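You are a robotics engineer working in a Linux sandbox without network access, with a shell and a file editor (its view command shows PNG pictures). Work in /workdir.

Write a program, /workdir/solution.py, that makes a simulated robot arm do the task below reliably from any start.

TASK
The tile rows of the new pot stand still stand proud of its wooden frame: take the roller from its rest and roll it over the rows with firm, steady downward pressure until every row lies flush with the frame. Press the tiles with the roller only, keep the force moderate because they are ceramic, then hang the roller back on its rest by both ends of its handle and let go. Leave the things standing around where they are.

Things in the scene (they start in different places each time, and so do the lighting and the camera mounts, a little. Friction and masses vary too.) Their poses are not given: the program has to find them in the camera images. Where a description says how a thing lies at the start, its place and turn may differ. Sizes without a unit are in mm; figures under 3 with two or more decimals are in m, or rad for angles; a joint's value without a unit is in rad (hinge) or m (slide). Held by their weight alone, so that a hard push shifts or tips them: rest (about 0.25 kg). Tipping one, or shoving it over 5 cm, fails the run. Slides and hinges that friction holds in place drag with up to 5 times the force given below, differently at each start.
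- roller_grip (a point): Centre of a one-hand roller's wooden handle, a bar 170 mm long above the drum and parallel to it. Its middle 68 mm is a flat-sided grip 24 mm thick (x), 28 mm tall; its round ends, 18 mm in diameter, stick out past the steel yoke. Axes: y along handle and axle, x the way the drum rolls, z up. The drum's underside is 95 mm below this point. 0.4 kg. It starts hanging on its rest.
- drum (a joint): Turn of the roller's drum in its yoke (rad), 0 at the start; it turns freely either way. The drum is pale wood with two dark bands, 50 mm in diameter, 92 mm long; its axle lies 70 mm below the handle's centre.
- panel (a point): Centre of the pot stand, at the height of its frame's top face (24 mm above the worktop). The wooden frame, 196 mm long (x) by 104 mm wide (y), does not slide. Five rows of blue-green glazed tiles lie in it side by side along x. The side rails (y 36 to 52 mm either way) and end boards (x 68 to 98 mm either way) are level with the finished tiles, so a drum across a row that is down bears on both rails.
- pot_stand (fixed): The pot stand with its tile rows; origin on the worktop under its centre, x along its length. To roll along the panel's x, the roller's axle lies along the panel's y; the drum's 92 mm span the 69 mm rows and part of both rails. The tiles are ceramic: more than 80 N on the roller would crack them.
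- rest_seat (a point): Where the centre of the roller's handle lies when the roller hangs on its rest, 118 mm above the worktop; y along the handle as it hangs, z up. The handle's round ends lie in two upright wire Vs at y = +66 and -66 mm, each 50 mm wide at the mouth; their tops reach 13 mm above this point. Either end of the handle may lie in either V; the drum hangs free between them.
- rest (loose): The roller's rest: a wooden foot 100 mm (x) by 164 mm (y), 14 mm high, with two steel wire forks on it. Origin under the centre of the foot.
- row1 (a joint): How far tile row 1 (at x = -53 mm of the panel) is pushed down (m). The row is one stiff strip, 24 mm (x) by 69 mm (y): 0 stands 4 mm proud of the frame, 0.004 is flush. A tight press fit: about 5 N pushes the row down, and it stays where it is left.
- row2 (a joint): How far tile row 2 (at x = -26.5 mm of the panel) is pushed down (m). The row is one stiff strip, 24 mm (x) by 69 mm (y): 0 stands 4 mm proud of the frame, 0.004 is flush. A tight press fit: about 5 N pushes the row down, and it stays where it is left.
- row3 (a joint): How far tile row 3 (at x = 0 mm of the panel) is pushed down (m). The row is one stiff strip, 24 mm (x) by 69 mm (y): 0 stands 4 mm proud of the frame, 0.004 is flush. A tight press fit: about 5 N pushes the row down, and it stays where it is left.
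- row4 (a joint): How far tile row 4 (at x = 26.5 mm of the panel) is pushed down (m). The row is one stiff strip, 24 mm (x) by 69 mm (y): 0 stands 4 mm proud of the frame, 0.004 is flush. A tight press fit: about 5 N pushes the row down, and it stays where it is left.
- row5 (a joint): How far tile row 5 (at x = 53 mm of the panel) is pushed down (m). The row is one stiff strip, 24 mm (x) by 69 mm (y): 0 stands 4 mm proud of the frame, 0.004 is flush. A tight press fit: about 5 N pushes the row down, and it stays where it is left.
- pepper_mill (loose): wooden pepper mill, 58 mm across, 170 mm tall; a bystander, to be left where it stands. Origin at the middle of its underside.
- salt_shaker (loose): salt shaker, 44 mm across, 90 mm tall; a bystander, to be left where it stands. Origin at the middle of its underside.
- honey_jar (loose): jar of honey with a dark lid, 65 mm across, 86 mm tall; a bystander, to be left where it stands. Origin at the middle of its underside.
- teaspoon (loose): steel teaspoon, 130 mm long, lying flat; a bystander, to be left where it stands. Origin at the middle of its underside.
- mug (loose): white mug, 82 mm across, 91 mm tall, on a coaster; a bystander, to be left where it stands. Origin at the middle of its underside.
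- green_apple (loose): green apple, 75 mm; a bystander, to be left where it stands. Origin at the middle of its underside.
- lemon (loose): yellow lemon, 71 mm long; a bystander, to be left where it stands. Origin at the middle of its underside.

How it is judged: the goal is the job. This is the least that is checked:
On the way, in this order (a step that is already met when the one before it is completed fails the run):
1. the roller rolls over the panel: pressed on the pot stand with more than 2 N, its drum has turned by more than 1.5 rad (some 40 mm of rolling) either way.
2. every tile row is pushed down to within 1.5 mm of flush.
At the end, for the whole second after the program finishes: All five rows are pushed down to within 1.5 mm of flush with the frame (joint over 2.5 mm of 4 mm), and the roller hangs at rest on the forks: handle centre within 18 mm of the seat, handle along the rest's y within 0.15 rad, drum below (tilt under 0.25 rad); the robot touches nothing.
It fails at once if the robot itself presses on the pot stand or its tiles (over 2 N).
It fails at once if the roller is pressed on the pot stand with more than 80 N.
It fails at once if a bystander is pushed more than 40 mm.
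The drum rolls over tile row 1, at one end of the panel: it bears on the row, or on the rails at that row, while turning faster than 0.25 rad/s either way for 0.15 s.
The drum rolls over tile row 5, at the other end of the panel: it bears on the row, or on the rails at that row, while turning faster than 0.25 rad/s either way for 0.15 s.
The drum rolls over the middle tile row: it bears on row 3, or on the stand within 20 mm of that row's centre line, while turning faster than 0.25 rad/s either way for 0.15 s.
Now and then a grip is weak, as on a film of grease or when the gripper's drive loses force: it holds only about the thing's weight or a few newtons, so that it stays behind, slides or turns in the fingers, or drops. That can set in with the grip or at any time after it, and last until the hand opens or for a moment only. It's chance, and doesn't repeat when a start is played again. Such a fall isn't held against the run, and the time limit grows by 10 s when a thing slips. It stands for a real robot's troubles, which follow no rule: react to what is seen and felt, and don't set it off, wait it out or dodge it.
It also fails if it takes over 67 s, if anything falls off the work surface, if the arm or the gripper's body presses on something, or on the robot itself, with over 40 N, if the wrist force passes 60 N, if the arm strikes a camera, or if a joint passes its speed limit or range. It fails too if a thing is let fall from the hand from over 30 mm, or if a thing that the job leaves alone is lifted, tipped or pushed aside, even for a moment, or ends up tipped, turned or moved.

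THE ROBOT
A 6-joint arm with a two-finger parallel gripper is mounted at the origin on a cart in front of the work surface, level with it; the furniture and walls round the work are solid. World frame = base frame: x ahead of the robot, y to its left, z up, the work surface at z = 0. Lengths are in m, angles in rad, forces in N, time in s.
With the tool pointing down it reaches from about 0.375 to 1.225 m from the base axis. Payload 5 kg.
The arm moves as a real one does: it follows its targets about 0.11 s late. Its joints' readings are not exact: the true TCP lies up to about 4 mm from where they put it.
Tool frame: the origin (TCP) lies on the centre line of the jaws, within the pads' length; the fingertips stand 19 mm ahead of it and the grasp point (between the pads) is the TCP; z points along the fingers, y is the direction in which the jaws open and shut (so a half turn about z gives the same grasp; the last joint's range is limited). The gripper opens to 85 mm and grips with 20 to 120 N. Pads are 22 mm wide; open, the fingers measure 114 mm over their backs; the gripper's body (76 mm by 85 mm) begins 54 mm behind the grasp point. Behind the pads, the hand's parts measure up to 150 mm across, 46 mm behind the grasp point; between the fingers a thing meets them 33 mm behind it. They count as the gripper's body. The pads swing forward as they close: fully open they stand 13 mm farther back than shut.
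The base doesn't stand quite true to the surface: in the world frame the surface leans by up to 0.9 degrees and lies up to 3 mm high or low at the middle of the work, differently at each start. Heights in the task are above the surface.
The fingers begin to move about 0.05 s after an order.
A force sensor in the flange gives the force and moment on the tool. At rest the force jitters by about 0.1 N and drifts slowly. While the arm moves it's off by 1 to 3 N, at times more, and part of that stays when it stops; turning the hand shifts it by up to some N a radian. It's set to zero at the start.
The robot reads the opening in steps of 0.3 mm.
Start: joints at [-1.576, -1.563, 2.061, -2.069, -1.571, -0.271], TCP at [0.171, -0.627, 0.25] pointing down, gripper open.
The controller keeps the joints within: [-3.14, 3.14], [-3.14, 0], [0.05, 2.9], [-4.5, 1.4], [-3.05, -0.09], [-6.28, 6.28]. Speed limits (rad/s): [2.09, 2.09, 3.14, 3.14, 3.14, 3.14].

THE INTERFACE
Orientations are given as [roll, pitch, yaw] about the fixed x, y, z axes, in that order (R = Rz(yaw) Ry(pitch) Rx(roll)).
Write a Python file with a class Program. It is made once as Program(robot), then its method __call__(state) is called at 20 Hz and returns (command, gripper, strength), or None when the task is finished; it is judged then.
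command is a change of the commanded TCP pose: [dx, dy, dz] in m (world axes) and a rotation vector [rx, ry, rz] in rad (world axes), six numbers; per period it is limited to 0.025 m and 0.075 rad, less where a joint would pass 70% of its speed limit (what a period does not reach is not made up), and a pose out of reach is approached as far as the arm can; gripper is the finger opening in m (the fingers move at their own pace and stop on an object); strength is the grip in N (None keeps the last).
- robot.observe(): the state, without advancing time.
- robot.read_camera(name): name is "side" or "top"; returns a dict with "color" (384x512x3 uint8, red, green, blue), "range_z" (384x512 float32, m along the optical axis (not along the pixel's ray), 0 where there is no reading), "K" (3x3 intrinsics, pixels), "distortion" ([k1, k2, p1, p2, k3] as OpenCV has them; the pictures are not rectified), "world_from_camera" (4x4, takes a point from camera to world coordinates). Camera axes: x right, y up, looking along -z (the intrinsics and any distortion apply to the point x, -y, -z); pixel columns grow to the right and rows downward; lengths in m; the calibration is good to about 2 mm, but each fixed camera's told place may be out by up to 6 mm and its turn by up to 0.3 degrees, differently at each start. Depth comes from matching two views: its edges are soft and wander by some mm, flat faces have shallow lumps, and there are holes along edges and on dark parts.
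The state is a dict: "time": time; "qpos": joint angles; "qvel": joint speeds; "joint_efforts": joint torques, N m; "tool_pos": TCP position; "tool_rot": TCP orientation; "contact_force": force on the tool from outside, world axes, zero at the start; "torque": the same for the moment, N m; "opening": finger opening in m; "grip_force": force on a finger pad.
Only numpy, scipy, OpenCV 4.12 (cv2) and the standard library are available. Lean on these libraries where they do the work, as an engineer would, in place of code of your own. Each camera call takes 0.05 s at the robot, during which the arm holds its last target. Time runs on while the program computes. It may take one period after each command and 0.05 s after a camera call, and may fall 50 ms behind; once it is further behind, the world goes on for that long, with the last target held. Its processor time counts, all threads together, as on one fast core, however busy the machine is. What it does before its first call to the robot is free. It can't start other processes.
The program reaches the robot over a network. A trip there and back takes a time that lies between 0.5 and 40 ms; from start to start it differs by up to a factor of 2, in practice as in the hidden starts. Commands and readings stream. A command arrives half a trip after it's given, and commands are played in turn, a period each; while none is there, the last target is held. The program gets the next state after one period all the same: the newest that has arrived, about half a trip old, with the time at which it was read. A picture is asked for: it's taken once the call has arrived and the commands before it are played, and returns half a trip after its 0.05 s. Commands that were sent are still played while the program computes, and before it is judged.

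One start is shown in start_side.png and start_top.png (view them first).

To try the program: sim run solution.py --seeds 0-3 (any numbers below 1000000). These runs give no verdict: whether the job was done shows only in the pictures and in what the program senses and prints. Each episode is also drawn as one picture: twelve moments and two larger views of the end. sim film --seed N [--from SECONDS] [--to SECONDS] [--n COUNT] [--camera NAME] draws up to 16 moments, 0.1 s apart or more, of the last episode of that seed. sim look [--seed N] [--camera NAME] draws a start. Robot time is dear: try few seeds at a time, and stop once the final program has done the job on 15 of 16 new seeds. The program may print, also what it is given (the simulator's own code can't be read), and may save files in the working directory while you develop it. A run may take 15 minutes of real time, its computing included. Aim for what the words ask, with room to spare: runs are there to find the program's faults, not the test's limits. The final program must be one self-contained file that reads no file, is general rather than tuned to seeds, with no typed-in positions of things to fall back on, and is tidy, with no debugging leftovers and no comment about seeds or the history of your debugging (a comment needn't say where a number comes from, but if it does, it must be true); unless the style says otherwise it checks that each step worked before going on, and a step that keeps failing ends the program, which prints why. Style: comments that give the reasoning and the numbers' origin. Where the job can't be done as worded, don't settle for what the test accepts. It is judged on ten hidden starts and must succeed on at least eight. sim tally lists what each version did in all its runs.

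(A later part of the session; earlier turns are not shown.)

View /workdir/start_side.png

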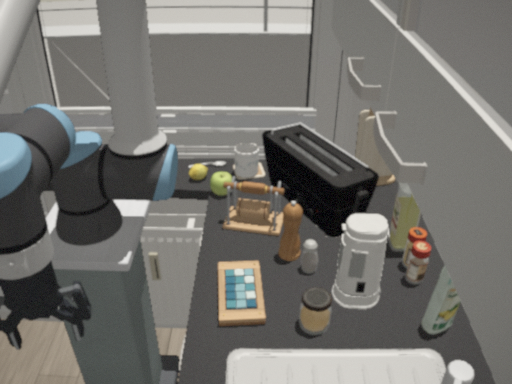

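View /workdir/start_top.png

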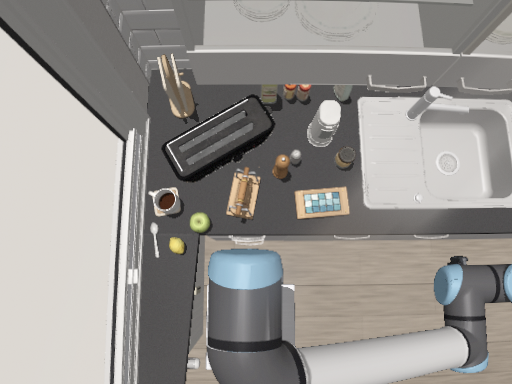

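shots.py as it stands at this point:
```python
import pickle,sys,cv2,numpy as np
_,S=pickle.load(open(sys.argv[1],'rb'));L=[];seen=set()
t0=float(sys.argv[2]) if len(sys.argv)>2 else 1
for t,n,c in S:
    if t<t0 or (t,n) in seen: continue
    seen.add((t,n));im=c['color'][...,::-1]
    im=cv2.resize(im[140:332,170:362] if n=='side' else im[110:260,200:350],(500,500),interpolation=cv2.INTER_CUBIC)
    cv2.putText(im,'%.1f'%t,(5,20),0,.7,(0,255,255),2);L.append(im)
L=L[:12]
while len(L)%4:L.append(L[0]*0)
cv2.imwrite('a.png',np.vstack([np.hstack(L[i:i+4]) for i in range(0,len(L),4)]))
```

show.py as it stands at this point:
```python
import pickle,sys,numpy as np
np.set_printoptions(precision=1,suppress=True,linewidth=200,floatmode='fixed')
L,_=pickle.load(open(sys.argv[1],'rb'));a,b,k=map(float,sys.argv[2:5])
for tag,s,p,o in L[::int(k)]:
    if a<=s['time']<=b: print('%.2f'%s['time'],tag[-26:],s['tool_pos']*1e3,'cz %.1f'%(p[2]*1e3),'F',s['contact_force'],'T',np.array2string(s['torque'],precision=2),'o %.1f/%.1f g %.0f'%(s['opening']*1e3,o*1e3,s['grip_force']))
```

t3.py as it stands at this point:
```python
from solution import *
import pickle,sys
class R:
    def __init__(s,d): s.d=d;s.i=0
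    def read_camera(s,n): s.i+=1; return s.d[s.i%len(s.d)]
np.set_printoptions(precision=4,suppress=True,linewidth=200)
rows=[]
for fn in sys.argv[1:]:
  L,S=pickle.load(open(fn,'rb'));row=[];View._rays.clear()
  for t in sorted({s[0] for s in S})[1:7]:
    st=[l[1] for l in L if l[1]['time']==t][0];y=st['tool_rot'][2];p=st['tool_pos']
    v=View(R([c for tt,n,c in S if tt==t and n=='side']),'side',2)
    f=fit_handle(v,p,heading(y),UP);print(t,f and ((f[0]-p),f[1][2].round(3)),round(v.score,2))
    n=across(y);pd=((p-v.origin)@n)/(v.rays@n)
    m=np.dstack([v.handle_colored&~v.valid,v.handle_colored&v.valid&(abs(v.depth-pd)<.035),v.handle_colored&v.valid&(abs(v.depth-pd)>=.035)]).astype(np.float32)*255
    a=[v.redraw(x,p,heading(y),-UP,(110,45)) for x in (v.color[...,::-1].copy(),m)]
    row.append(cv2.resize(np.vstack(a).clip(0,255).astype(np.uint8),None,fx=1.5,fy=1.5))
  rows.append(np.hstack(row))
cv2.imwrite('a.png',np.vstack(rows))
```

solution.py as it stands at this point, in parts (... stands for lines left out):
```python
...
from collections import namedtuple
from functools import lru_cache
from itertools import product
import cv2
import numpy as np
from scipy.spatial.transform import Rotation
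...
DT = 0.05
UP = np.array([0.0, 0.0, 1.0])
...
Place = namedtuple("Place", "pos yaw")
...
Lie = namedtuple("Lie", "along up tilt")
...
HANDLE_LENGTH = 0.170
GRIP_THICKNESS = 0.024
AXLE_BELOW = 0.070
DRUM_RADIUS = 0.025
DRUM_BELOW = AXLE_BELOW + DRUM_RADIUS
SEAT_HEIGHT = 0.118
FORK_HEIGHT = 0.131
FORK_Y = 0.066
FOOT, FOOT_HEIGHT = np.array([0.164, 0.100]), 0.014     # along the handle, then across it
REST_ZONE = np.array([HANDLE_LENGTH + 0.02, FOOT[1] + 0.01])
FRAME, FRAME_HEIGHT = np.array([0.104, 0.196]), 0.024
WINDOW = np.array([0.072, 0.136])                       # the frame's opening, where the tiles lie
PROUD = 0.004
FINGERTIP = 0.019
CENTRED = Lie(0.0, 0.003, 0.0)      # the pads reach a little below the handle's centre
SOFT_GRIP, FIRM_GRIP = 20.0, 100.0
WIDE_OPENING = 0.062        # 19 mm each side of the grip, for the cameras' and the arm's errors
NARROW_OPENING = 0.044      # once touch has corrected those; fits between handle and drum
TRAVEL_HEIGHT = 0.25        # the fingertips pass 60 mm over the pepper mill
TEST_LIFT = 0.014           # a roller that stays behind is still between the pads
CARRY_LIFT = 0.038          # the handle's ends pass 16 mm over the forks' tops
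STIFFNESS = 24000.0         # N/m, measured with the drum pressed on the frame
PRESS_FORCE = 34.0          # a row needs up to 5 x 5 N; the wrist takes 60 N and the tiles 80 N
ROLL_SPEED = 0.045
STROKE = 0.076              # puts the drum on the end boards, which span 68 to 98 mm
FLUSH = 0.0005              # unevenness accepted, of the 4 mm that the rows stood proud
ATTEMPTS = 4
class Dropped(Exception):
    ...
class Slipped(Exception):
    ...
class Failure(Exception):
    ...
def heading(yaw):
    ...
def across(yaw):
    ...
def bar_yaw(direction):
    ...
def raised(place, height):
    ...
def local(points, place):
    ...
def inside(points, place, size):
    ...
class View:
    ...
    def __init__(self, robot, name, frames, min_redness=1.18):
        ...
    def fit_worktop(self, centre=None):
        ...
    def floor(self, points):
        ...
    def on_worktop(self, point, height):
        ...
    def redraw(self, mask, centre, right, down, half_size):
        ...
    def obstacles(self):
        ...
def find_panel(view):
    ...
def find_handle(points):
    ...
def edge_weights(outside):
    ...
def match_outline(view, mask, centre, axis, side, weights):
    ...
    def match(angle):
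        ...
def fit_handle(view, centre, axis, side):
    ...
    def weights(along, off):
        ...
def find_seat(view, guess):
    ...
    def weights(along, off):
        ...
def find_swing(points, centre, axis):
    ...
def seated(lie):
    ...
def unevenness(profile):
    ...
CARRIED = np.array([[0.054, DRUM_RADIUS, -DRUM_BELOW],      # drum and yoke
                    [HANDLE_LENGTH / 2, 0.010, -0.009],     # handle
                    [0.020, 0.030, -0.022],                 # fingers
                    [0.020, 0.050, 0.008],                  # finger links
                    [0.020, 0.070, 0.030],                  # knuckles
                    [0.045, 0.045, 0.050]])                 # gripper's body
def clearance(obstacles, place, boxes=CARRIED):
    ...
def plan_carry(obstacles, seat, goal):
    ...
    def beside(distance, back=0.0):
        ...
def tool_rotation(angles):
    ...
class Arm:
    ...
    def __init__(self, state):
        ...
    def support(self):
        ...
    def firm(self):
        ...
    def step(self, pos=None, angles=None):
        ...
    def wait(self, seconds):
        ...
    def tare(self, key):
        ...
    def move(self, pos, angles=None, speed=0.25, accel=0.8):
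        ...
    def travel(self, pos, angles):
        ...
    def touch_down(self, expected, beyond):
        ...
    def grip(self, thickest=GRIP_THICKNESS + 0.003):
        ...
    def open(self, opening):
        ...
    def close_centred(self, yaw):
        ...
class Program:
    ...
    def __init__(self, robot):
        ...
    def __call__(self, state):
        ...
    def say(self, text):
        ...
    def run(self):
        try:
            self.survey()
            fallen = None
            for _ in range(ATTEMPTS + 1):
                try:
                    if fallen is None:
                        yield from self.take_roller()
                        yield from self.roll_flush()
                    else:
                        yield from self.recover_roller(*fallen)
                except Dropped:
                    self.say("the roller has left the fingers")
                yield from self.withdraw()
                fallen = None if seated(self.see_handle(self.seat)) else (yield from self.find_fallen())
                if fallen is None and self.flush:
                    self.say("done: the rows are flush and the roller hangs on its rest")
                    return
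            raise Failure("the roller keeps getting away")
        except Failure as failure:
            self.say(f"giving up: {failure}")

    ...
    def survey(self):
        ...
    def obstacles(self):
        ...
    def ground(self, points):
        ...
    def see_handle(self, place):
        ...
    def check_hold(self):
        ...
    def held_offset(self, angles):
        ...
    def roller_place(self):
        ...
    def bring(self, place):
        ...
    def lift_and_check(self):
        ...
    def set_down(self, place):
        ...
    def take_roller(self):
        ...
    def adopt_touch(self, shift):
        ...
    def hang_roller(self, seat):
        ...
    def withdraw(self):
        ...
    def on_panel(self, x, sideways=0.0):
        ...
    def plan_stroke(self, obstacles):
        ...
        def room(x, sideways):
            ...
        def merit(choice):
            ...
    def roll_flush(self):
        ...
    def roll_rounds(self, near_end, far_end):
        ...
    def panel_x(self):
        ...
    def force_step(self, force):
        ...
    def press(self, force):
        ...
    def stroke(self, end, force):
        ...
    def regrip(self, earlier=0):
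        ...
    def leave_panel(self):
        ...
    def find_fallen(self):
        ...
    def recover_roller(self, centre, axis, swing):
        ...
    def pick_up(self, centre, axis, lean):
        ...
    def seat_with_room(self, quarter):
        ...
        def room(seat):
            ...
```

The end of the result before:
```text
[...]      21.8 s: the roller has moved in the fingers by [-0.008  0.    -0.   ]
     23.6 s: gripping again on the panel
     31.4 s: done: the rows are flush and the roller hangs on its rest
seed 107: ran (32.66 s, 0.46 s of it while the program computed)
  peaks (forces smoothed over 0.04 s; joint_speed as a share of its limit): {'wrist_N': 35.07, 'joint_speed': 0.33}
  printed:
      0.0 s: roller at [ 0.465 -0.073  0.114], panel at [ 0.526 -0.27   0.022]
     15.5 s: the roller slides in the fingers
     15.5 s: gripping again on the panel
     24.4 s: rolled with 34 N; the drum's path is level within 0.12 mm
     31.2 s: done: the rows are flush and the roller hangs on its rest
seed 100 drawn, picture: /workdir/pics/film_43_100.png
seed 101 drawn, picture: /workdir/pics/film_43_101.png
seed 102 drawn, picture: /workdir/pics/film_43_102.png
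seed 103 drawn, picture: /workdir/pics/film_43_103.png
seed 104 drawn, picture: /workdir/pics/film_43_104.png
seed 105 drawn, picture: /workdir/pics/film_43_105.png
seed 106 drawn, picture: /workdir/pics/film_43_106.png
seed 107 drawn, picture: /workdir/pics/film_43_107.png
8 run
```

```bash
cd /workdir; sim film --seed 100 --from 11 --to 20 --n 16; cp pics/part_0_100.png a.png 2>/dev/null; sim film --seed 100 --from 23 --to 31 --n 12; ls -t pics | head -3; sim film --seed 100 --from 23.4 --to 46 --n 3 --camera top
```

```text
picture: /workdir/pics/part_1_100.png
picture: /workdir/pics/part_2_100.png
part_2_100.png
part_1_100.png
film_43_107.png
picture: /workdir/pics/part_3_100.png
```

View /workdir/pics/part_1_100.png

View /workdir/pics/part_2_100.png

View /workdir/pics/part_3_100.png

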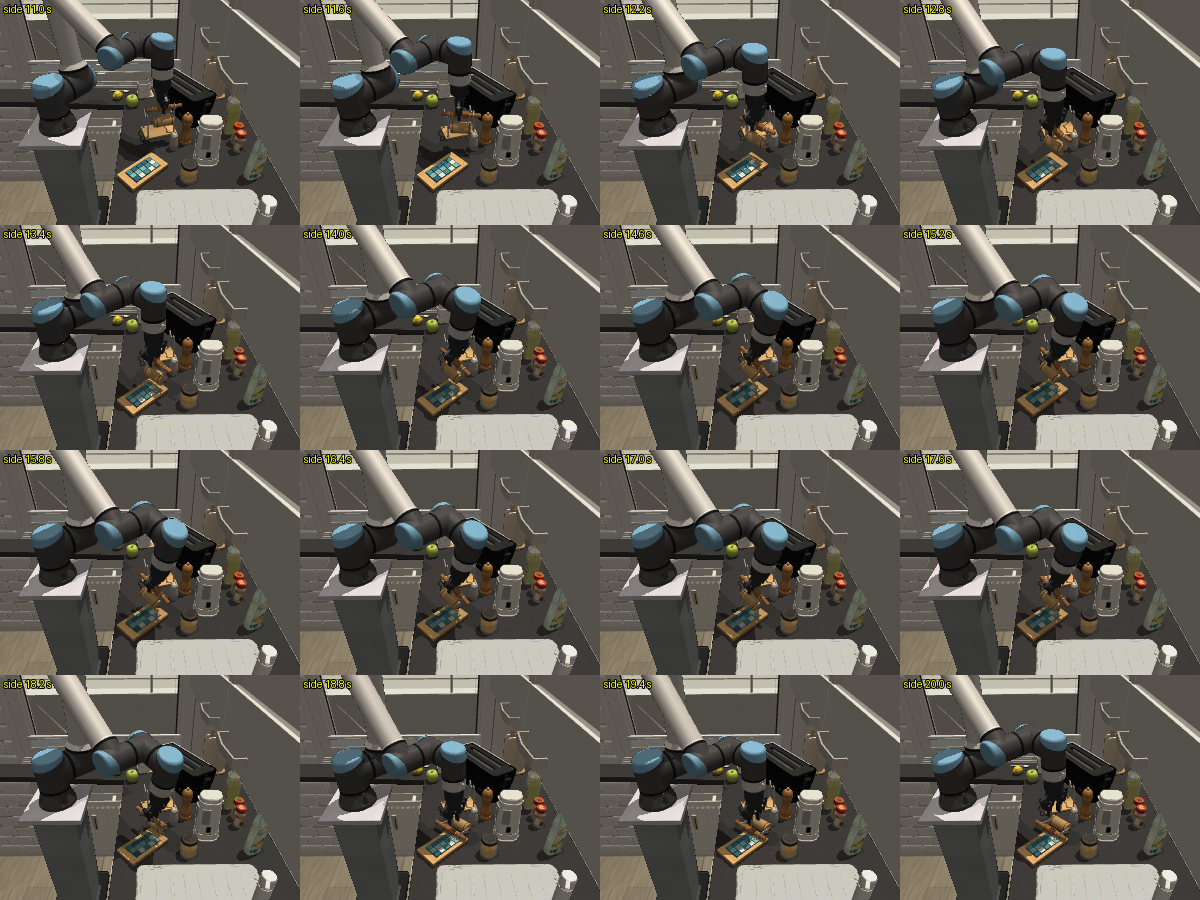

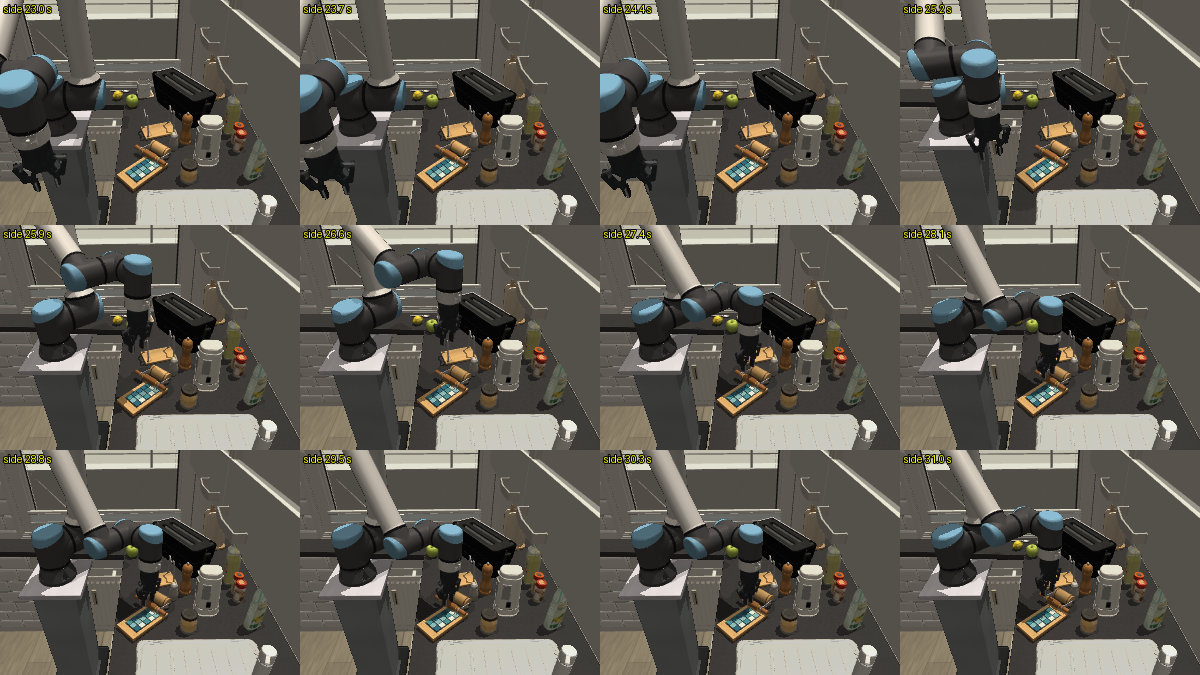

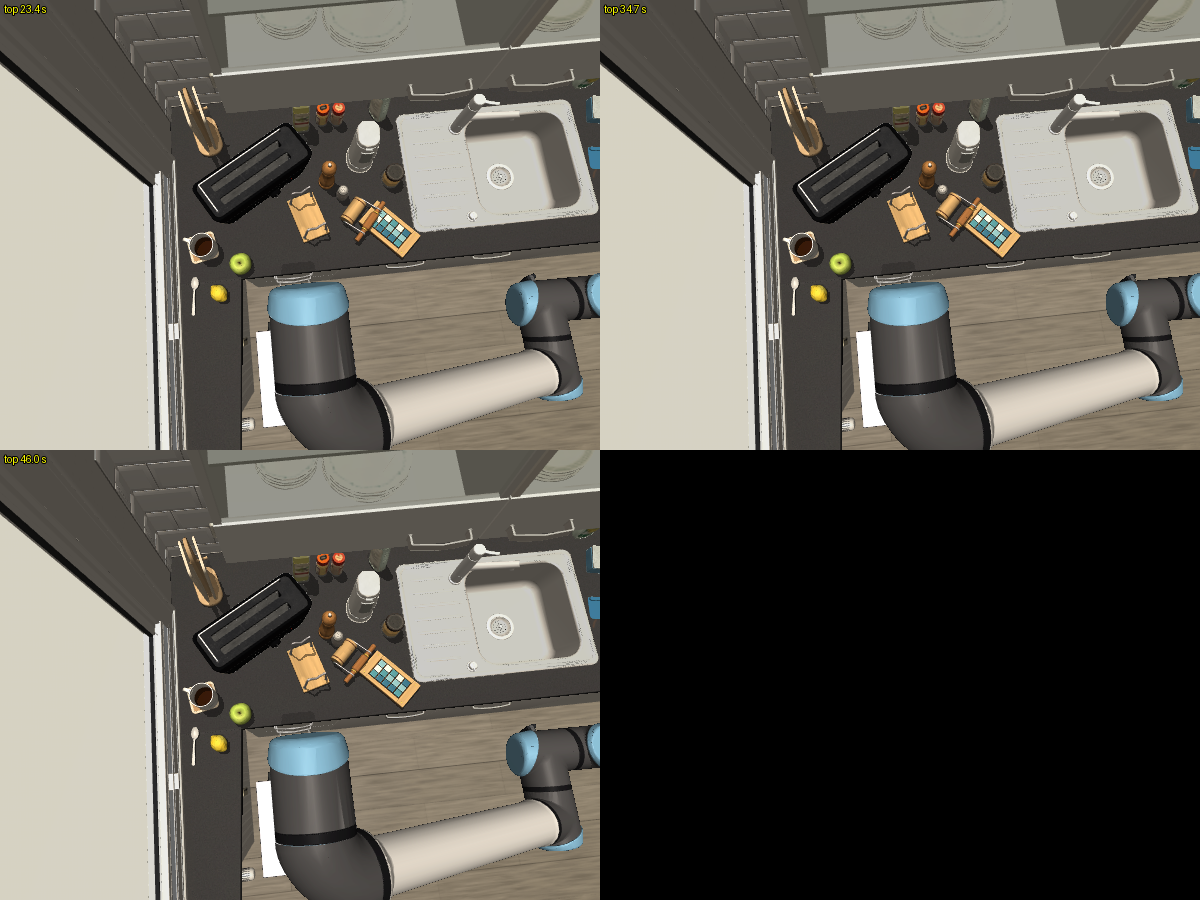

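```bash
cd /workdir; (cat solution.py wrap.py; echo "FRAC=None; BACK=False"; cat inject.py) | sed 's/for _ in range(ATTEMPTS + 1)/for _ in range(2)/' > dev.py; sim run dev.py --seeds 100 | tee A.txt; f=$(grep -o 'data/r.*pkl' A.txt); OMP_NUM_THREADS=1 python3 - $f <<'E'
import sys,re
s=open('t3.py').read().replace(',round(v.score,2)','').replace('(110,45)','(130,90)').replace('[1:7]','[1:4]').replace('fx=1.5,fy=1.5','fx=2.5,fy=2.5').replace("a=[v.redraw(x,p,heading(y),-UP,(130,90))","a=[v.redraw(x,p,heading(y),-UP,(130,90))")
open('t3.py','w').write(s)
E
OMP_NUM_THREADS=1 python3 t3.py $f; cp a.png b.png; python3 shots.py $f 12;  python3 show.py $f 27.5 30.5 2 | cut -c1-140
```

View /workdir/a.png

View /workdir/b.png

```text
seed 100: ran (36.63 s, 1.13 s of it while the program computed)
  peaks (forces smoothed over 0.04 s; joint_speed as a share of its limit): {'wrist_N': 31.91, 'joint_speed': 0.32}
  printed:
      0.0 s: roller at [ 0.519 -0.069  0.114], panel at [ 0.447 -0.347  0.022]
         lie 8.1 [ 0.001 -0.003 -0.   ]
         lie 8.7 [ 0.004 -0.002 -0.015]
         lie 13.0 [ 0.015 -0.032  0.435]
     13.0 s: the roller has moved in the fingers by [ 0.015 -0.032  0.435]
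     17.6 s: gripping again on the panel
     18.9 s: the roller has left the fingers
         lie 20.2 None
     20.2 s: the roller is not seen on its rest; looking from above
     23.3 s: its handle is at [ 0.474 -0.27   0.034], the drum swung out by 1.38 rad
     28.8 s: the fingers met something on the way down
     29.9 s: the roller has left the fingers
         lie 31.4 None
     31.4 s: the roller is not seen on its rest; looking from above
     34.6 s: its handle is at [ 0.491 -0.252  0.032], the drum swung out by 1.41 rad
     34.6 s: giving up: the roller keeps getting away
    data/r18917164.pkl
seed 100 drawn, picture: /workdir/pics/film_44_100.png
1 run
8.0583 (array([0.001 , 0.0003, 0.    ]), np.float64(-0.0))
8.7083 (array([ 0.0058,  0.0016, -0.002 ]), np.float64(-0.015))
13.025 (array([ 0.0116, -0.0124, -0.032 ]), np.float64(0.435))
27.57 ck_up/touch_down/tare/wait [ 475.4 -268.6   82.8] cz 81.4 F [2.2 1.9 0.2] T [ 0.17 -0.14 -0.00] o 44.1/44.0 g 0
27.67 er/pick_up/touch_down/tare [ 475.5 -268.6   81.6] cz 81.4 F [2.5 1.1 0.8] T [ 0.15 -0.14 -0.01] o 44.1/44.0 g 0
27.77 _roller/pick_up/touch_down [ 475.6 -268.7   81.4] cz 80.4 F [2.6 1.3 0.9] T [ 0.16 -0.15 -0.01] o 44.1/44.0 g 0
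27.87 _roller/pick_up/touch_down [ 475.6 -268.7   81.3] cz 78.4 F [2.3 1.1 1.3] T [ 0.15 -0.14 -0.02] o 44.1/44.0 g 0
27.97 _roller/pick_up/touch_down [ 475.6 -268.8   79.9] cz 76.4 F [2.0 0.9 0.9] T [ 0.15 -0.14 -0.01] o 44.1/44.0 g 0
28.07 _roller/pick_up/touch_down [ 475.6 -268.7   78.0] cz 74.4 F [2.4 0.8 0.5] T [ 0.15 -0.14 -0.00] o 44.1/44.0 g 0
28.17 _roller/pick_up/touch_down [ 475.6 -268.7   76.0] cz 72.4 F [1.8 1.0 0.5] T [ 0.15 -0.14 -0.00] o 44.1/44.0 g 0
28.27 _roller/pick_up/touch_down [ 475.6 -268.7   74.0] cz 70.4 F [2.4 1.1 0.9] T [ 0.16 -0.13 -0.01] o 44.1/44.0 g 0
28.37 _roller/pick_up/touch_down [ 475.6 -268.7   72.0] cz 68.4 F [2.6 1.4 0.6] T [ 0.16 -0.14 -0.00] o 44.1/44.0 g 0
28.47 _roller/pick_up/touch_down [ 475.6 -268.7   70.0] cz 66.4 F [1.9 1.4 0.6] T [ 0.15 -0.14 -0.00] o 44.1/44.0 g 0
28.57 _roller/pick_up/touch_down [ 475.6 -268.7   68.0] cz 64.4 F [1.8 1.4 0.6] T [ 0.15 -0.13 -0.00] o 44.1/44.0 g 0
28.67 _roller/pick_up/touch_down [ 475.6 -268.7   66.0] cz 62.4 F [1.9 1.0 0.4] T [ 0.15 -0.15 -0.00] o 44.1/44.0 g 0
28.77 ecover_roller/pick_up/move [ 476.1 -269.2   64.6] cz 65.6 F [-2.8  7.0 30.1] T [ 1.53  1.43 -0.05] o 44.1/44.0 g 15
28.87 ecover_roller/pick_up/move [ 476.2 -269.3   65.2] cz 67.1 F [ 1.5  1.9 10.7] T [ 0.15  0.17 -0.01] o 44.1/44.0 g 5
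28.97 ecover_roller/pick_up/wait [ 475.7 -268.9   66.2] cz 67.1 F [2.0 1.4 0.3] T [ 0.17 -0.13 -0.01] o 44.1/44.0 g 0
29.07 recover_roller/pick_up [ 475.6 -268.8   67.0] cz 67.1 F [1.9 1.6 0.5] T [ 0.15 -0.14 -0.01] o 44.1/42.0 g 0
29.17 recover_roller/pick_up [ 475.6 -268.7   67.1] cz 67.1 F [ 2.3  1.6 -0.0] T [ 0.16 -0.14 -0.01] o 42.4/38.0 g 0
29.27 recover_roller/pick_up [ 475.6 -268.7   67.1] cz 67.1 F [ 2.2  1.7 -0.1] T [ 0.16 -0.15 -0.00] o 38.4/34.0 g 0
29.37 recover_roller/pick_up [ 475.7 -268.7   67.1] cz 67.1 F [2.8 2.3 2.3] T [ 0.21 -0.22 -0.01] o 34.5/30.0 g 1
29.47 recover_roller/pick_up [ 475.8 -268.8   67.3] cz 67.1 F [2.1 1.5 3.9] T [ 0.07 -0.09 -0.00] o 30.5/26.0 g 2
29.57 r_roller/pick_up/grip/wait [ 475.8 -268.8   67.3] cz 67.1 F [2.4 1.6 4.2] T [ 0.11 -0.13  0.00] o 26.4/0.0 g 2
29.67 r_roller/pick_up/grip/wait [ 475.9 -268.9   67.4] cz 67.1 F [3.5 3.8 6.8] T [ 0.29 -0.09  0.01] o 21.8/0.0 g 6
29.77 r_roller/pick_up/grip/wait [ 476.6 -270.0   68.5] cz 67.1 F [ 6.1 -0.1 12.1] T [-0.44 -0.88  0.08] o 7.1/0.0 g 17
29.87 r_roller/pick_up/grip/wait [ 476.1 -269.3   67.8] cz 67.1 F [4.2 0.5 8.7] T [-0.29 -0.40  0.02] o 0.0/0.0 g 4
29.97 withdraw/wait [ 476.2 -269.3   67.8] cz 67.1 F [3.6 0.6 9.5] T [-0.20 -0.29  0.01] o 0.0/44.0 g 5
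30.07 withdraw/wait [ 476.2 -269.6   68.0] cz 67.1 F [-0.8 -2.1 17.5] T [-0.99  0.91 -0.04] o 9.5/44.0 g 8
30.17 withdraw/wait [ 476.2 -269.6   68.0] cz 67.1 F [ 0.2 -0.4  9.4] T [-0.58  0.43 -0.02] o 24.5/44.0 g 4
30.27 withdraw/wait [ 476.0 -269.4   67.8] cz 67.1 F [ 1.6  0.1 10.5] T [-0.29  0.18 -0.03] o 39.4/44.0 g 5
30.37 withdraw/move [ 476.2 -269.4   67.8] cz 70.7 F [ 1.9  1.1 11.7] T [-0.05  0.04 -0.03] o 44.1/44.0 g 6
30.47 withdraw/move [ 476.0 -269.1   68.5] cz 80.8 F [4.4 3.1 1.6] T [ 0.55 -0.77 -0.01] o 44.1/44.0 g 2
```

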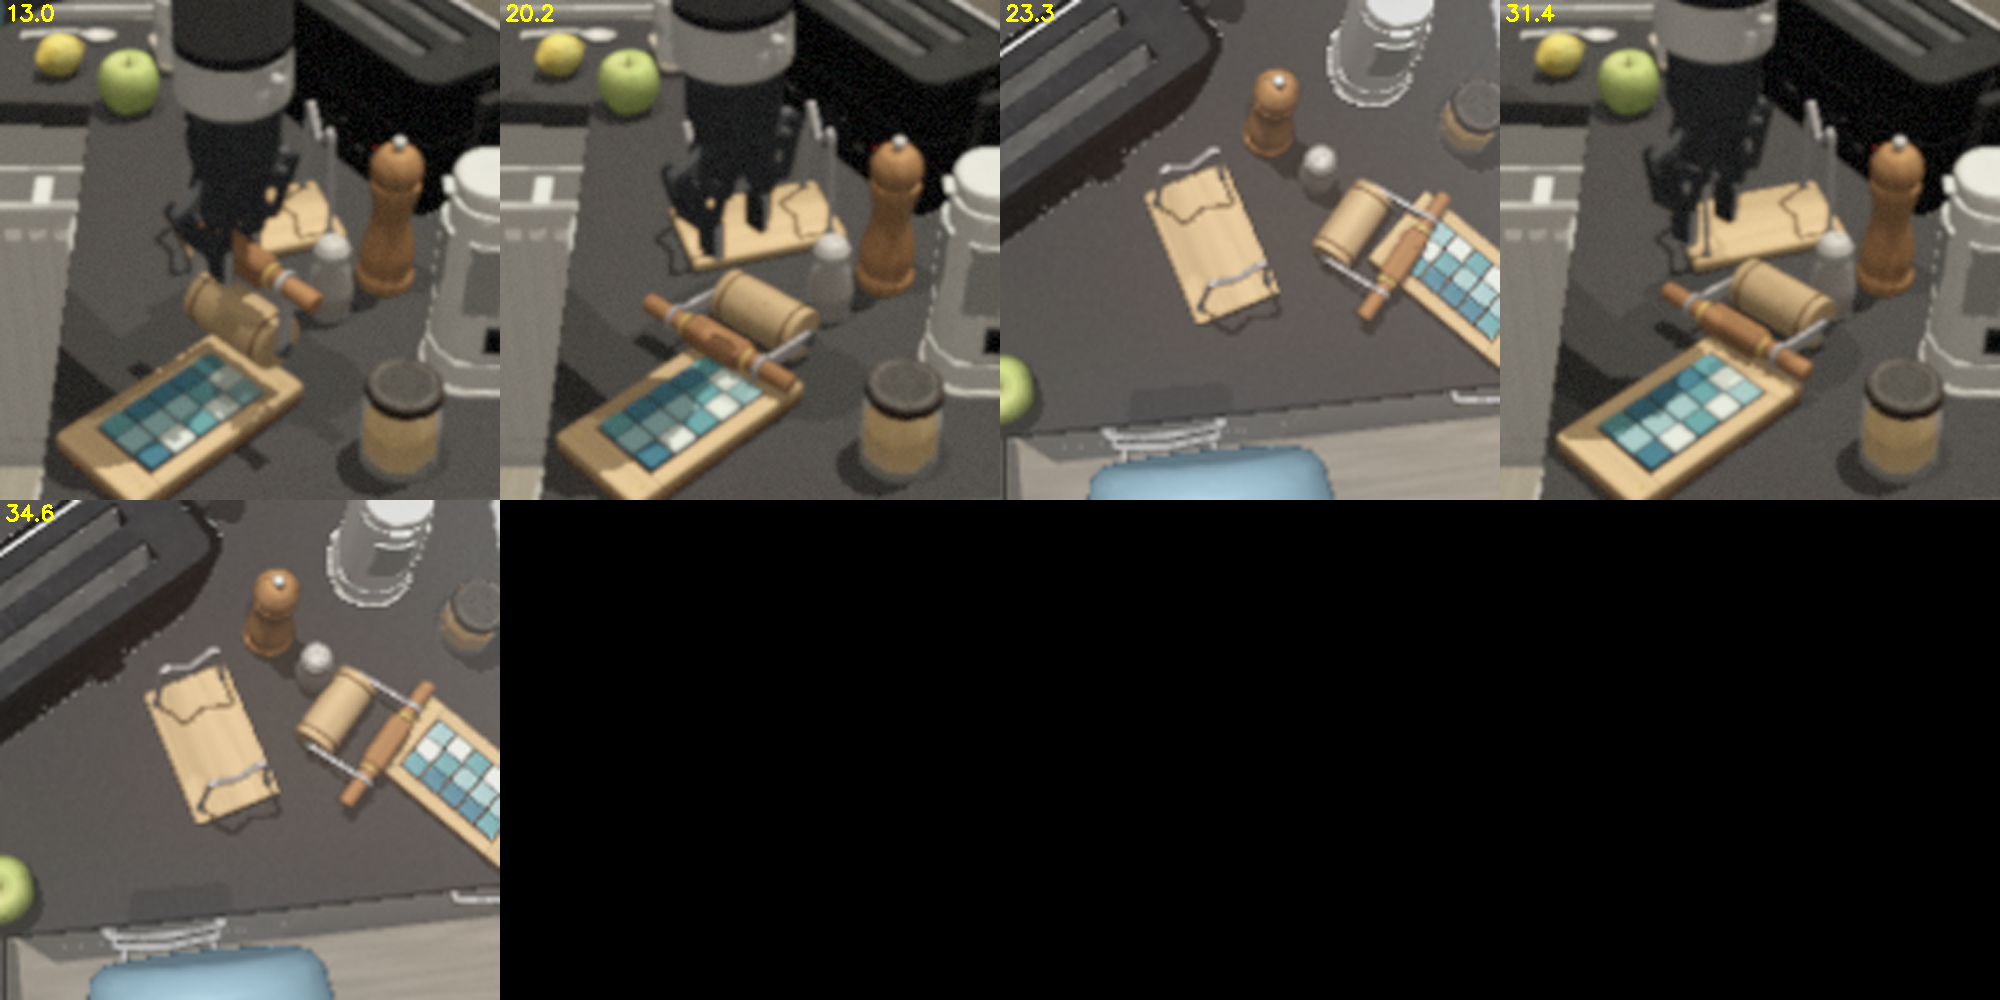

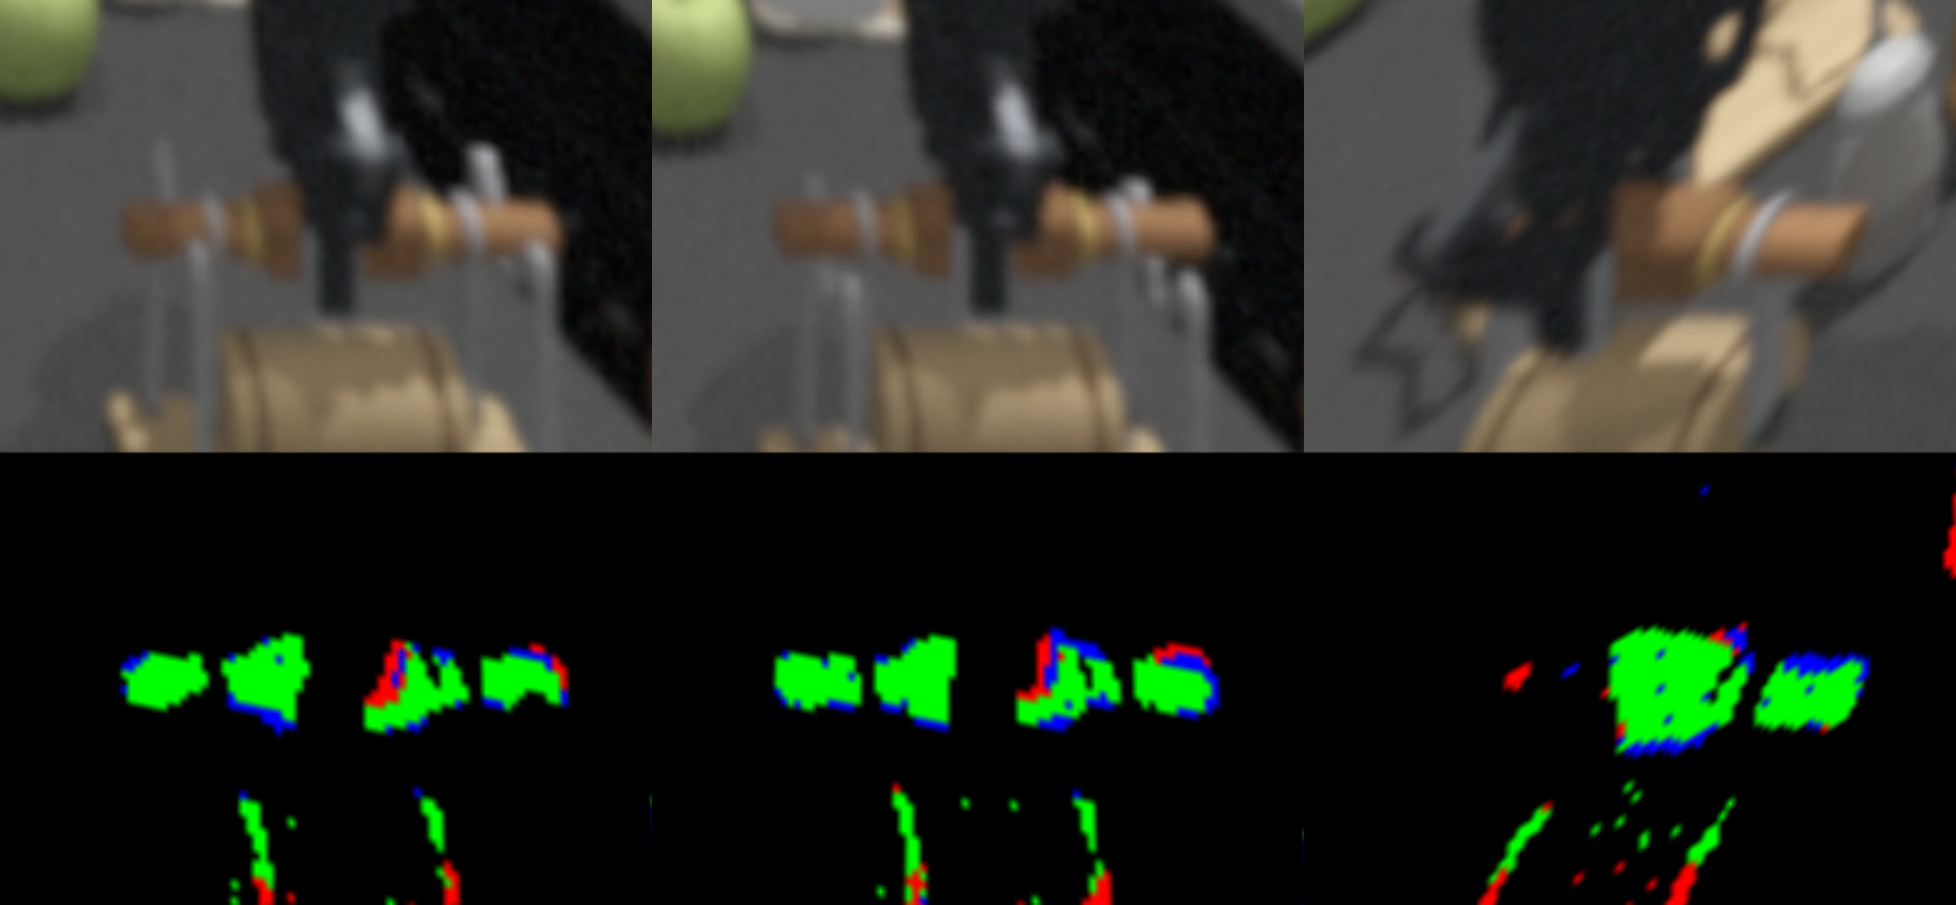

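```bash
cd /workdir; cat > t8.py <<'E'
from solution import *
import solution,pickle,sys
class R:
    def __init__(s,S): s.S=list(S)
    def read_camera(s,n):
        i=[k for k,x in enumerate(s.S) if x[1]==n][0]; return s.S.pop(i)[2]
np.set_printoptions(precision=4,suppress=True)
L,S=pickle.load(open('data/r18917164.pkl','rb'))
P=Program(R(S));P.arm=Arm(L[0][1]);P.survey();P.arm.travel=lambda *a:iter(())
print('bias',P.top_bias,P.seat,P.panel)
g=[l for l in L if 'grip/wait' in l[0]][3];print('grasp',g[2],g[1]['tool_pos'])
fh=solution.fit_handle;V=[]
def f(v,c,a,s):
    r=fh(v,c,a,s);V.append((v,c,a,r));print('rough',c,a,'fit',r);return r
solution.fit_handle=f
try: next(P.find_fallen())
except StopIteration as e: c,a,sw=e.value;print(e.value)
v,c0,a0,r=V[0];n=across(bar_yaw(a0))
im=cv2.merge([v.redraw(v.color[...,k],c0,a0,n,(120,110)) for k in (2,1,0)]).clip(0,255).astype(np.uint8)
m=cv2.cvtColor((255*v.redraw(v.handle_colored,c0,a0,n,(120,110))).astype(np.uint8),8)
for x in (im,m):
  if r:
    p=[np.array([(q-c0)@a0,(q-c0)@n])*1000+[120,110] for q in (r[0]-.085*r[1],r[0]+.085*r[1])];cv2.line(x,*[tuple(q.round().astype(int).tolist()) for q in p],(0,255,0))
sv=View(R([x for x in S if 20<x[0]<21]),'side',2);sv.fit_worktop(c)
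print('side fit',fh(sv,c,heading(bar_yaw(a)),across(bar_yaw(a))),fh(sv,c,heading(bar_yaw(a)),UP))
cv2.imwrite('a.png',cv2.resize(np.hstack([im,m]),None,fx=3,fy=3))
E
OMP_NUM_THREADS=1 python3 t8.py; python3 show.py data/r18917164.pkl 5.5 8 3 | cut -c1-140
```

View /workdir/a.png

```text
  0.0 s: roller at [ 0.519 -0.069  0.114], panel at [ 0.447 -0.347  0.022]
bias [-0.0024 -0.0007 -0.002 ] Place(pos=array([ 0.5188, -0.0689,  0.1142]), yaw=0.2775252425905974) Place(pos=array([ 0.4467, -0.3467,  0.0222]), yaw=-0.8189426819470267)
grasp [ 0.5159 -0.0587  0.1112] [ 0.516  -0.0588  0.1114]
  0.0 s: the roller is not seen on its rest; looking from above
rough [ 0.4859 -0.2846  0.0358] [ 0.7666 -0.6421 -0.0045] fit (array([ 0.4797, -0.2794,  0.0359]), array([ 0.7569, -0.6535, -0.0045]))
  0.0 s: its handle is at [ 0.477 -0.28   0.034], the drum swung out by 1.38 rad
(array([ 0.4773, -0.2801,  0.0338]), array([ 0.7569, -0.6535, -0.0045]), np.float64(1.3799999999999755))
side fit (array([ 0.4804, -0.2735,  0.0338]), array([ 0.747 , -0.6648,  0.    ])) (array([ 0.4811, -0.2834,  0.0418]), array([ 0.7566, -0.6532, -0.03  ]))
5.51 take_roller/close_centred [518.8 -68.9 111.2] cz 111.2 F [3.0 5.3 0.1] T [ 0.05 -0.01  0.01] o 61.2/59.0 g 0
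5.66 take_roller/close_centred [518.8 -68.9 111.2] cz 111.2 F [3.1 5.5 0.1] T [ 0.05 -0.02  0.01] o 58.2/56.0 g 0
5.81 take_roller/close_centred [518.8 -68.9 111.2] cz 111.2 F [3.0 5.1 0.3] T [ 0.05 -0.02  0.01] o 55.2/53.0 g 0
5.96 take_roller/close_centred [518.8 -68.9 111.2] cz 111.2 F [3.1 5.2 0.3] T [ 0.05 -0.01  0.01] o 52.2/50.0 g 0
6.11 take_roller/close_centred [518.8 -68.9 111.2] cz 111.2 F [3.2 5.0 0.7] T [ 0.05 -0.02  0.01] o 49.2/47.0 g 0
6.26 take_roller/close_centred [518.8 -68.9 111.3] cz 111.2 F [3.0 5.6 0.6] T [ 0.05 -0.02  0.01] o 46.2/44.0 g 0
6.41 _roller/close_centred/move [518.8 -68.7 111.2] cz 111.2 F [3.2 5.1 0.5] T [ 0.02 -0.02  0.01] o 45.7/46.2 g 0
6.56 _roller/close_centred/move [517.7 -64.9 111.3] cz 111.2 F [3.2 4.2 0.9] T [ 0.02 -0.03  0.01] o 46.2/46.2 g 0
6.71 er/close_centred/tare/wait [516.2 -59.7 111.2] cz 111.2 F [3.4 4.8 0.4] T [ 0.10 -0.00  0.02] o 43.8/36.6 g 0
6.86 _roller/close_centred/tare [515.9 -58.8 111.3] cz 111.2 F [3.4 4.8 0.1] T [ 0.05 -0.01  0.02] o 36.4/36.6 g 0
7.01 take_roller/close_centred [515.9 -58.7 111.2] cz 111.2 F [3.2 4.6 0.2] T [ 0.05 -0.02  0.01] o 35.6/33.6 g 0
7.16 take_roller/close_centred [515.9 -58.7 111.2] cz 111.2 F [3.2 4.6 0.2] T [ 0.04 -0.02  0.01] o 32.6/30.6 g 0
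7.31 take_roller/close_centred [515.9 -58.7 111.2] cz 111.2 F [3.0 4.3 0.2] T [ 0.05 -0.01  0.02] o 29.6/27.6 g 0
7.46 take_roller/close_centred [515.9 -58.7 111.2] cz 111.2 F [ 2.9  4.3 -0.1] T [ 0.05 -0.02  0.02] o 26.7/24.6 g 0
7.61 take_roller/close_centred [516.0 -58.8 111.3] cz 111.2 F [3.4 5.2 0.8] T [ 0.12 -0.04  0.08] o 23.9/21.6 g 11
7.76 er/close_centred/grip/wait [516.0 -58.8 111.3] cz 111.2 F [2.8 5.1 2.9] T [0.14 0.11 0.09] o 22.8/0.0 g 98
7.91 er/close_centred/grip/wait [516.0 -58.7 111.4] cz 111.2 F [3.0 4.5 2.4] T [0.10 0.09 0.08] o 22.8/0.0 g 98
```

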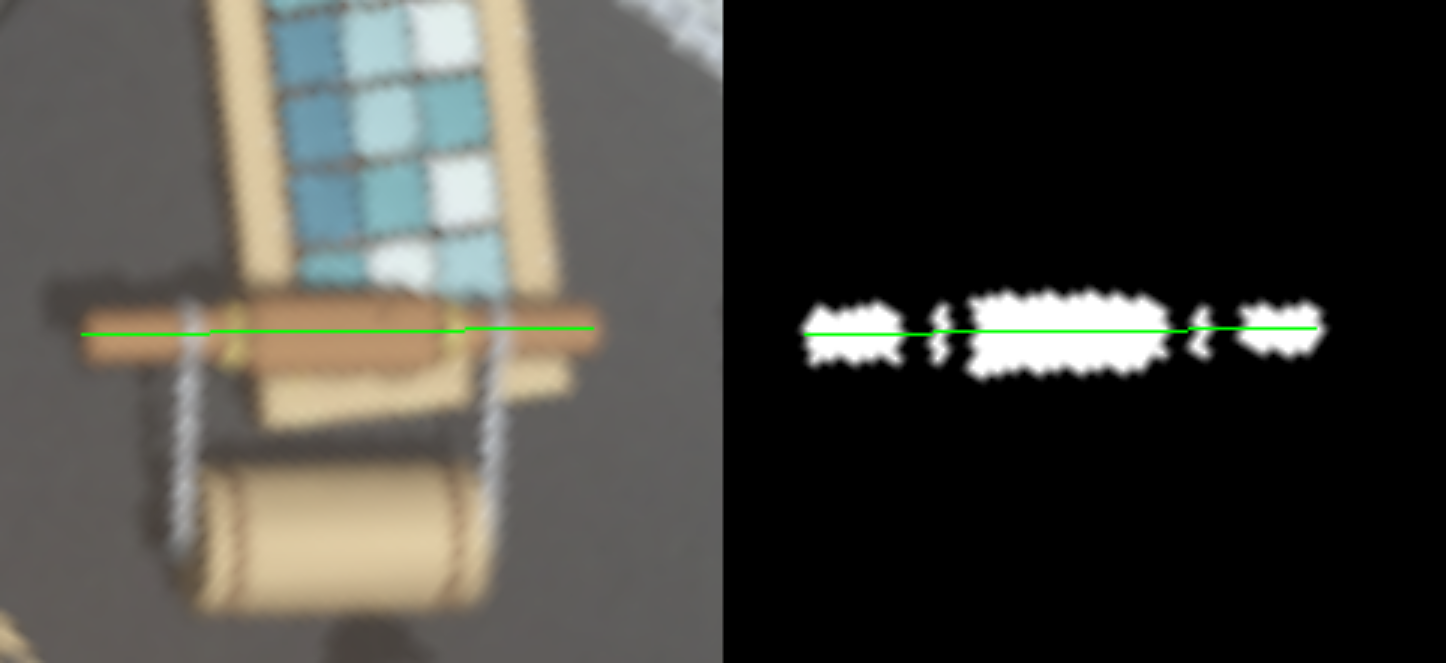

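```bash
cd /workdir; cat > t9.py <<'E'
import pickle,glob,numpy as np
np.set_printoptions(precision=1,suppress=True)
for f in sorted(glob.glob('data/r*.pkl'))[1:]:
    L,_=pickle.load(open(f,'rb'))
    i=[k for k,l in enumerate(L) if 'close_centred/grip' in l[0]][0]
    pre=[l[1] for l in L[i-16:i-5] if l[1]['grip_force']<.3 and 'move' not in l[0]]
    j=[k for k,l in enumerate(L) if 'check_hold' in l[0]][0]
    y=L[i][1]['tool_rot'][2];h=np.array([np.cos(y),np.sin(y)]);n=np.array([-h[1],h[0]])
    def e(a,b):
        dT=np.median([s['torque'] for s in a],0)-np.median([s['torque'] for s in b],0);dF=np.median([s['contact_force'] for s in a],0)-np.median([s['contact_force'] for s in b],0)
        r=np.array([dT[1],-dT[0]])/3.9*1e3;return np.array([r@h,r@n]),dF
    out=[f,e([l[1] for l in L[j+1:j+5]],pre)]
    k=[k for k,l in enumerate(L) if 'hang_roller' in l[0] and 'touch_down' in l[0] or (l[0]=='hang_roller/touch_down')]
    if k and len(L)<800: out.append(e([l[1] for l in L[k[-1]-16:k[-1]-5]],pre)[0])
    print(*out)
E
python3 t9.py; python3 show.py data/r18917164.pkl 8 9.4 1 | cut -c1-140
```

```text
data/r16475774.pkl (array([-5.2, -9.3]), array([ 0.2,  0.1, -4.5])) [-3.1 -5.6]
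data/r16479312.pkl (array([-7. , -2.5]), array([ 0.2,  0.1, -3.9])) [-14.7  -4.7]
data/r16479982.pkl (array([ 3.8, -0.6]), array([ 0. , -0.6, -3.4])) [ 1.7 -1.4]
data/r16533255.pkl (array([-1.5, -3.3]), array([ 0.2,  0.3, -2.8])) [10.4 -1.4]
data/r17520977.pkl (array([-5.4, -8.9]), array([-0.4,  0.2, -3.8]))
data/r17737522.pkl (array([-9.4,  6.1]), array([ 0.3,  0.5, -4.2])) [-3.7 36.4]
data/r17798809.pkl (array([-1.8,  2.5]), array([-0.1, -0.1, -4.4]))
data/r17812449.pkl (array([1.5, 2.5]), array([-0.4,  0.1, -4.1]))
data/r18094695.pkl (array([ 5.1, -1.8]), array([-0.2, -0.3, -4.2]))
data/r18122210.pkl (array([ 1.3, -1.3]), array([-0.3, -0.3, -3.7])) [-1.4 -6.5]
data/r18917164.pkl (array([ 8.1, -3.8]), array([-0.4,  0.9, -3.9]))
8.01 er/close_centred/grip/wait [516.0 -58.8 111.3] cz 111.2 F [2.6 4.8 2.4] T [0.09 0.10 0.08] o 22.8/0.0 g 98
8.06 roller/lift_and_check/move [516.0 -58.7 111.3] cz 112.2 F [3.1 5.1 1.8] T [0.10 0.10 0.08] o 22.8/0.0 g 98
8.31 roller/lift_and_check/move [516.0 -58.7 111.4] cz 114.7 F [2.8 5.2 2.3] T [0.08 0.08 0.08] o 22.8/0.0 g 98
8.36 roller/lift_and_check/move [516.0 -58.7 111.5] cz 118.2 F [ 4.2  3.9 -0.7] T [-0.05 -0.19  0.05] o 22.8/0.0 g 98
8.41 roller/lift_and_check/move [515.8 -58.7 112.1] cz 121.7 F [ 3.5  4.9 -5.2] T [0.05 0.03 0.01] o 22.8/0.0 g 98
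8.46 roller/lift_and_check/move [515.6 -58.5 113.7] cz 124.3 F [ 3.5  4.4 -5.3] T [0.04 0.05 0.05] o 22.8/0.0 g 98
8.51 roller/lift_and_check/move [515.5 -58.5 116.3] cz 125.2 F [ 3.3  4.8 -4.2] T [0.06 0.04 0.01] o 22.8/0.0 g 98
8.56 _and_check/check_hold/wait [515.6 -58.6 119.4] cz 125.2 F [ 2.9  4.9 -3.6] T [0.06 0.04 0.01] o 22.8/0.0 g 98
8.61 _and_check/check_hold/wait [515.7 -58.6 122.0] cz 125.2 F [ 2.6  5.5 -3.7] T [0.05 0.02 0.01] o 22.8/0.0 g 98
8.66 _and_check/check_hold/wait [515.8 -58.6 123.7] cz 125.2 F [ 2.6  5.4 -3.4] T [0.05 0.01 0.00] o 22.8/0.0 g 98
8.71 roll_flush/bring/move [515.8 -58.6 124.5] cz 126.2 F [ 3.3  5.6 -3.8] T [0.05 0.02 0.00] o 22.8/0.0 g 98
9.03 roll_flush/bring/move [515.7 -58.6 125.0] cz 128.8 F [ 2.8  5.1 -4.9] T [0.06 0.01 0.00] o 22.8/0.0 g 98
9.07 roll_flush/bring/move [515.6 -58.6 125.1] cz 132.7 F [ 3.0  5.0 -4.6] T [0.06 0.02 0.01] o 22.8/0.0 g 98
9.12 roll_flush/bring/move [515.5 -58.5 125.8] cz 137.2 F [ 2.5  4.7 -5.4] T [0.04 0.02 0.01] o 22.8/0.0 g 98
9.18 roll_flush/bring/move [515.5 -58.5 127.7] cz 141.8 F [ 2.6  5.2 -4.9] T [0.05 0.03 0.01] o 22.8/0.0 g 98
9.22 roll_flush/bring/move [515.5 -58.5 130.7] cz 145.7 F [ 2.8  4.7 -4.6] T [0.05 0.03 0.01] o 22.8/0.0 g 98
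9.28 roll_flush/bring/move [515.5 -58.5 134.6] cz 148.3 F [ 2.8  4.6 -5.6] T [0.06 0.02 0.01] o 22.8/0.0 g 98
9.32 roll_flush/bring/move [515.6 -58.6 138.8] cz 149.2 F [ 3.2  4.2 -6.0] T [0.05 0.03 0.01] o 22.8/0.0 g 98
9.38 roll_flush/bring/move [515.7 -58.6 142.8] cz 150.2 F [ 3.3  5.3 -4.3] T [0.06 0.03 0.01] o 22.8/0.0 g 98
```

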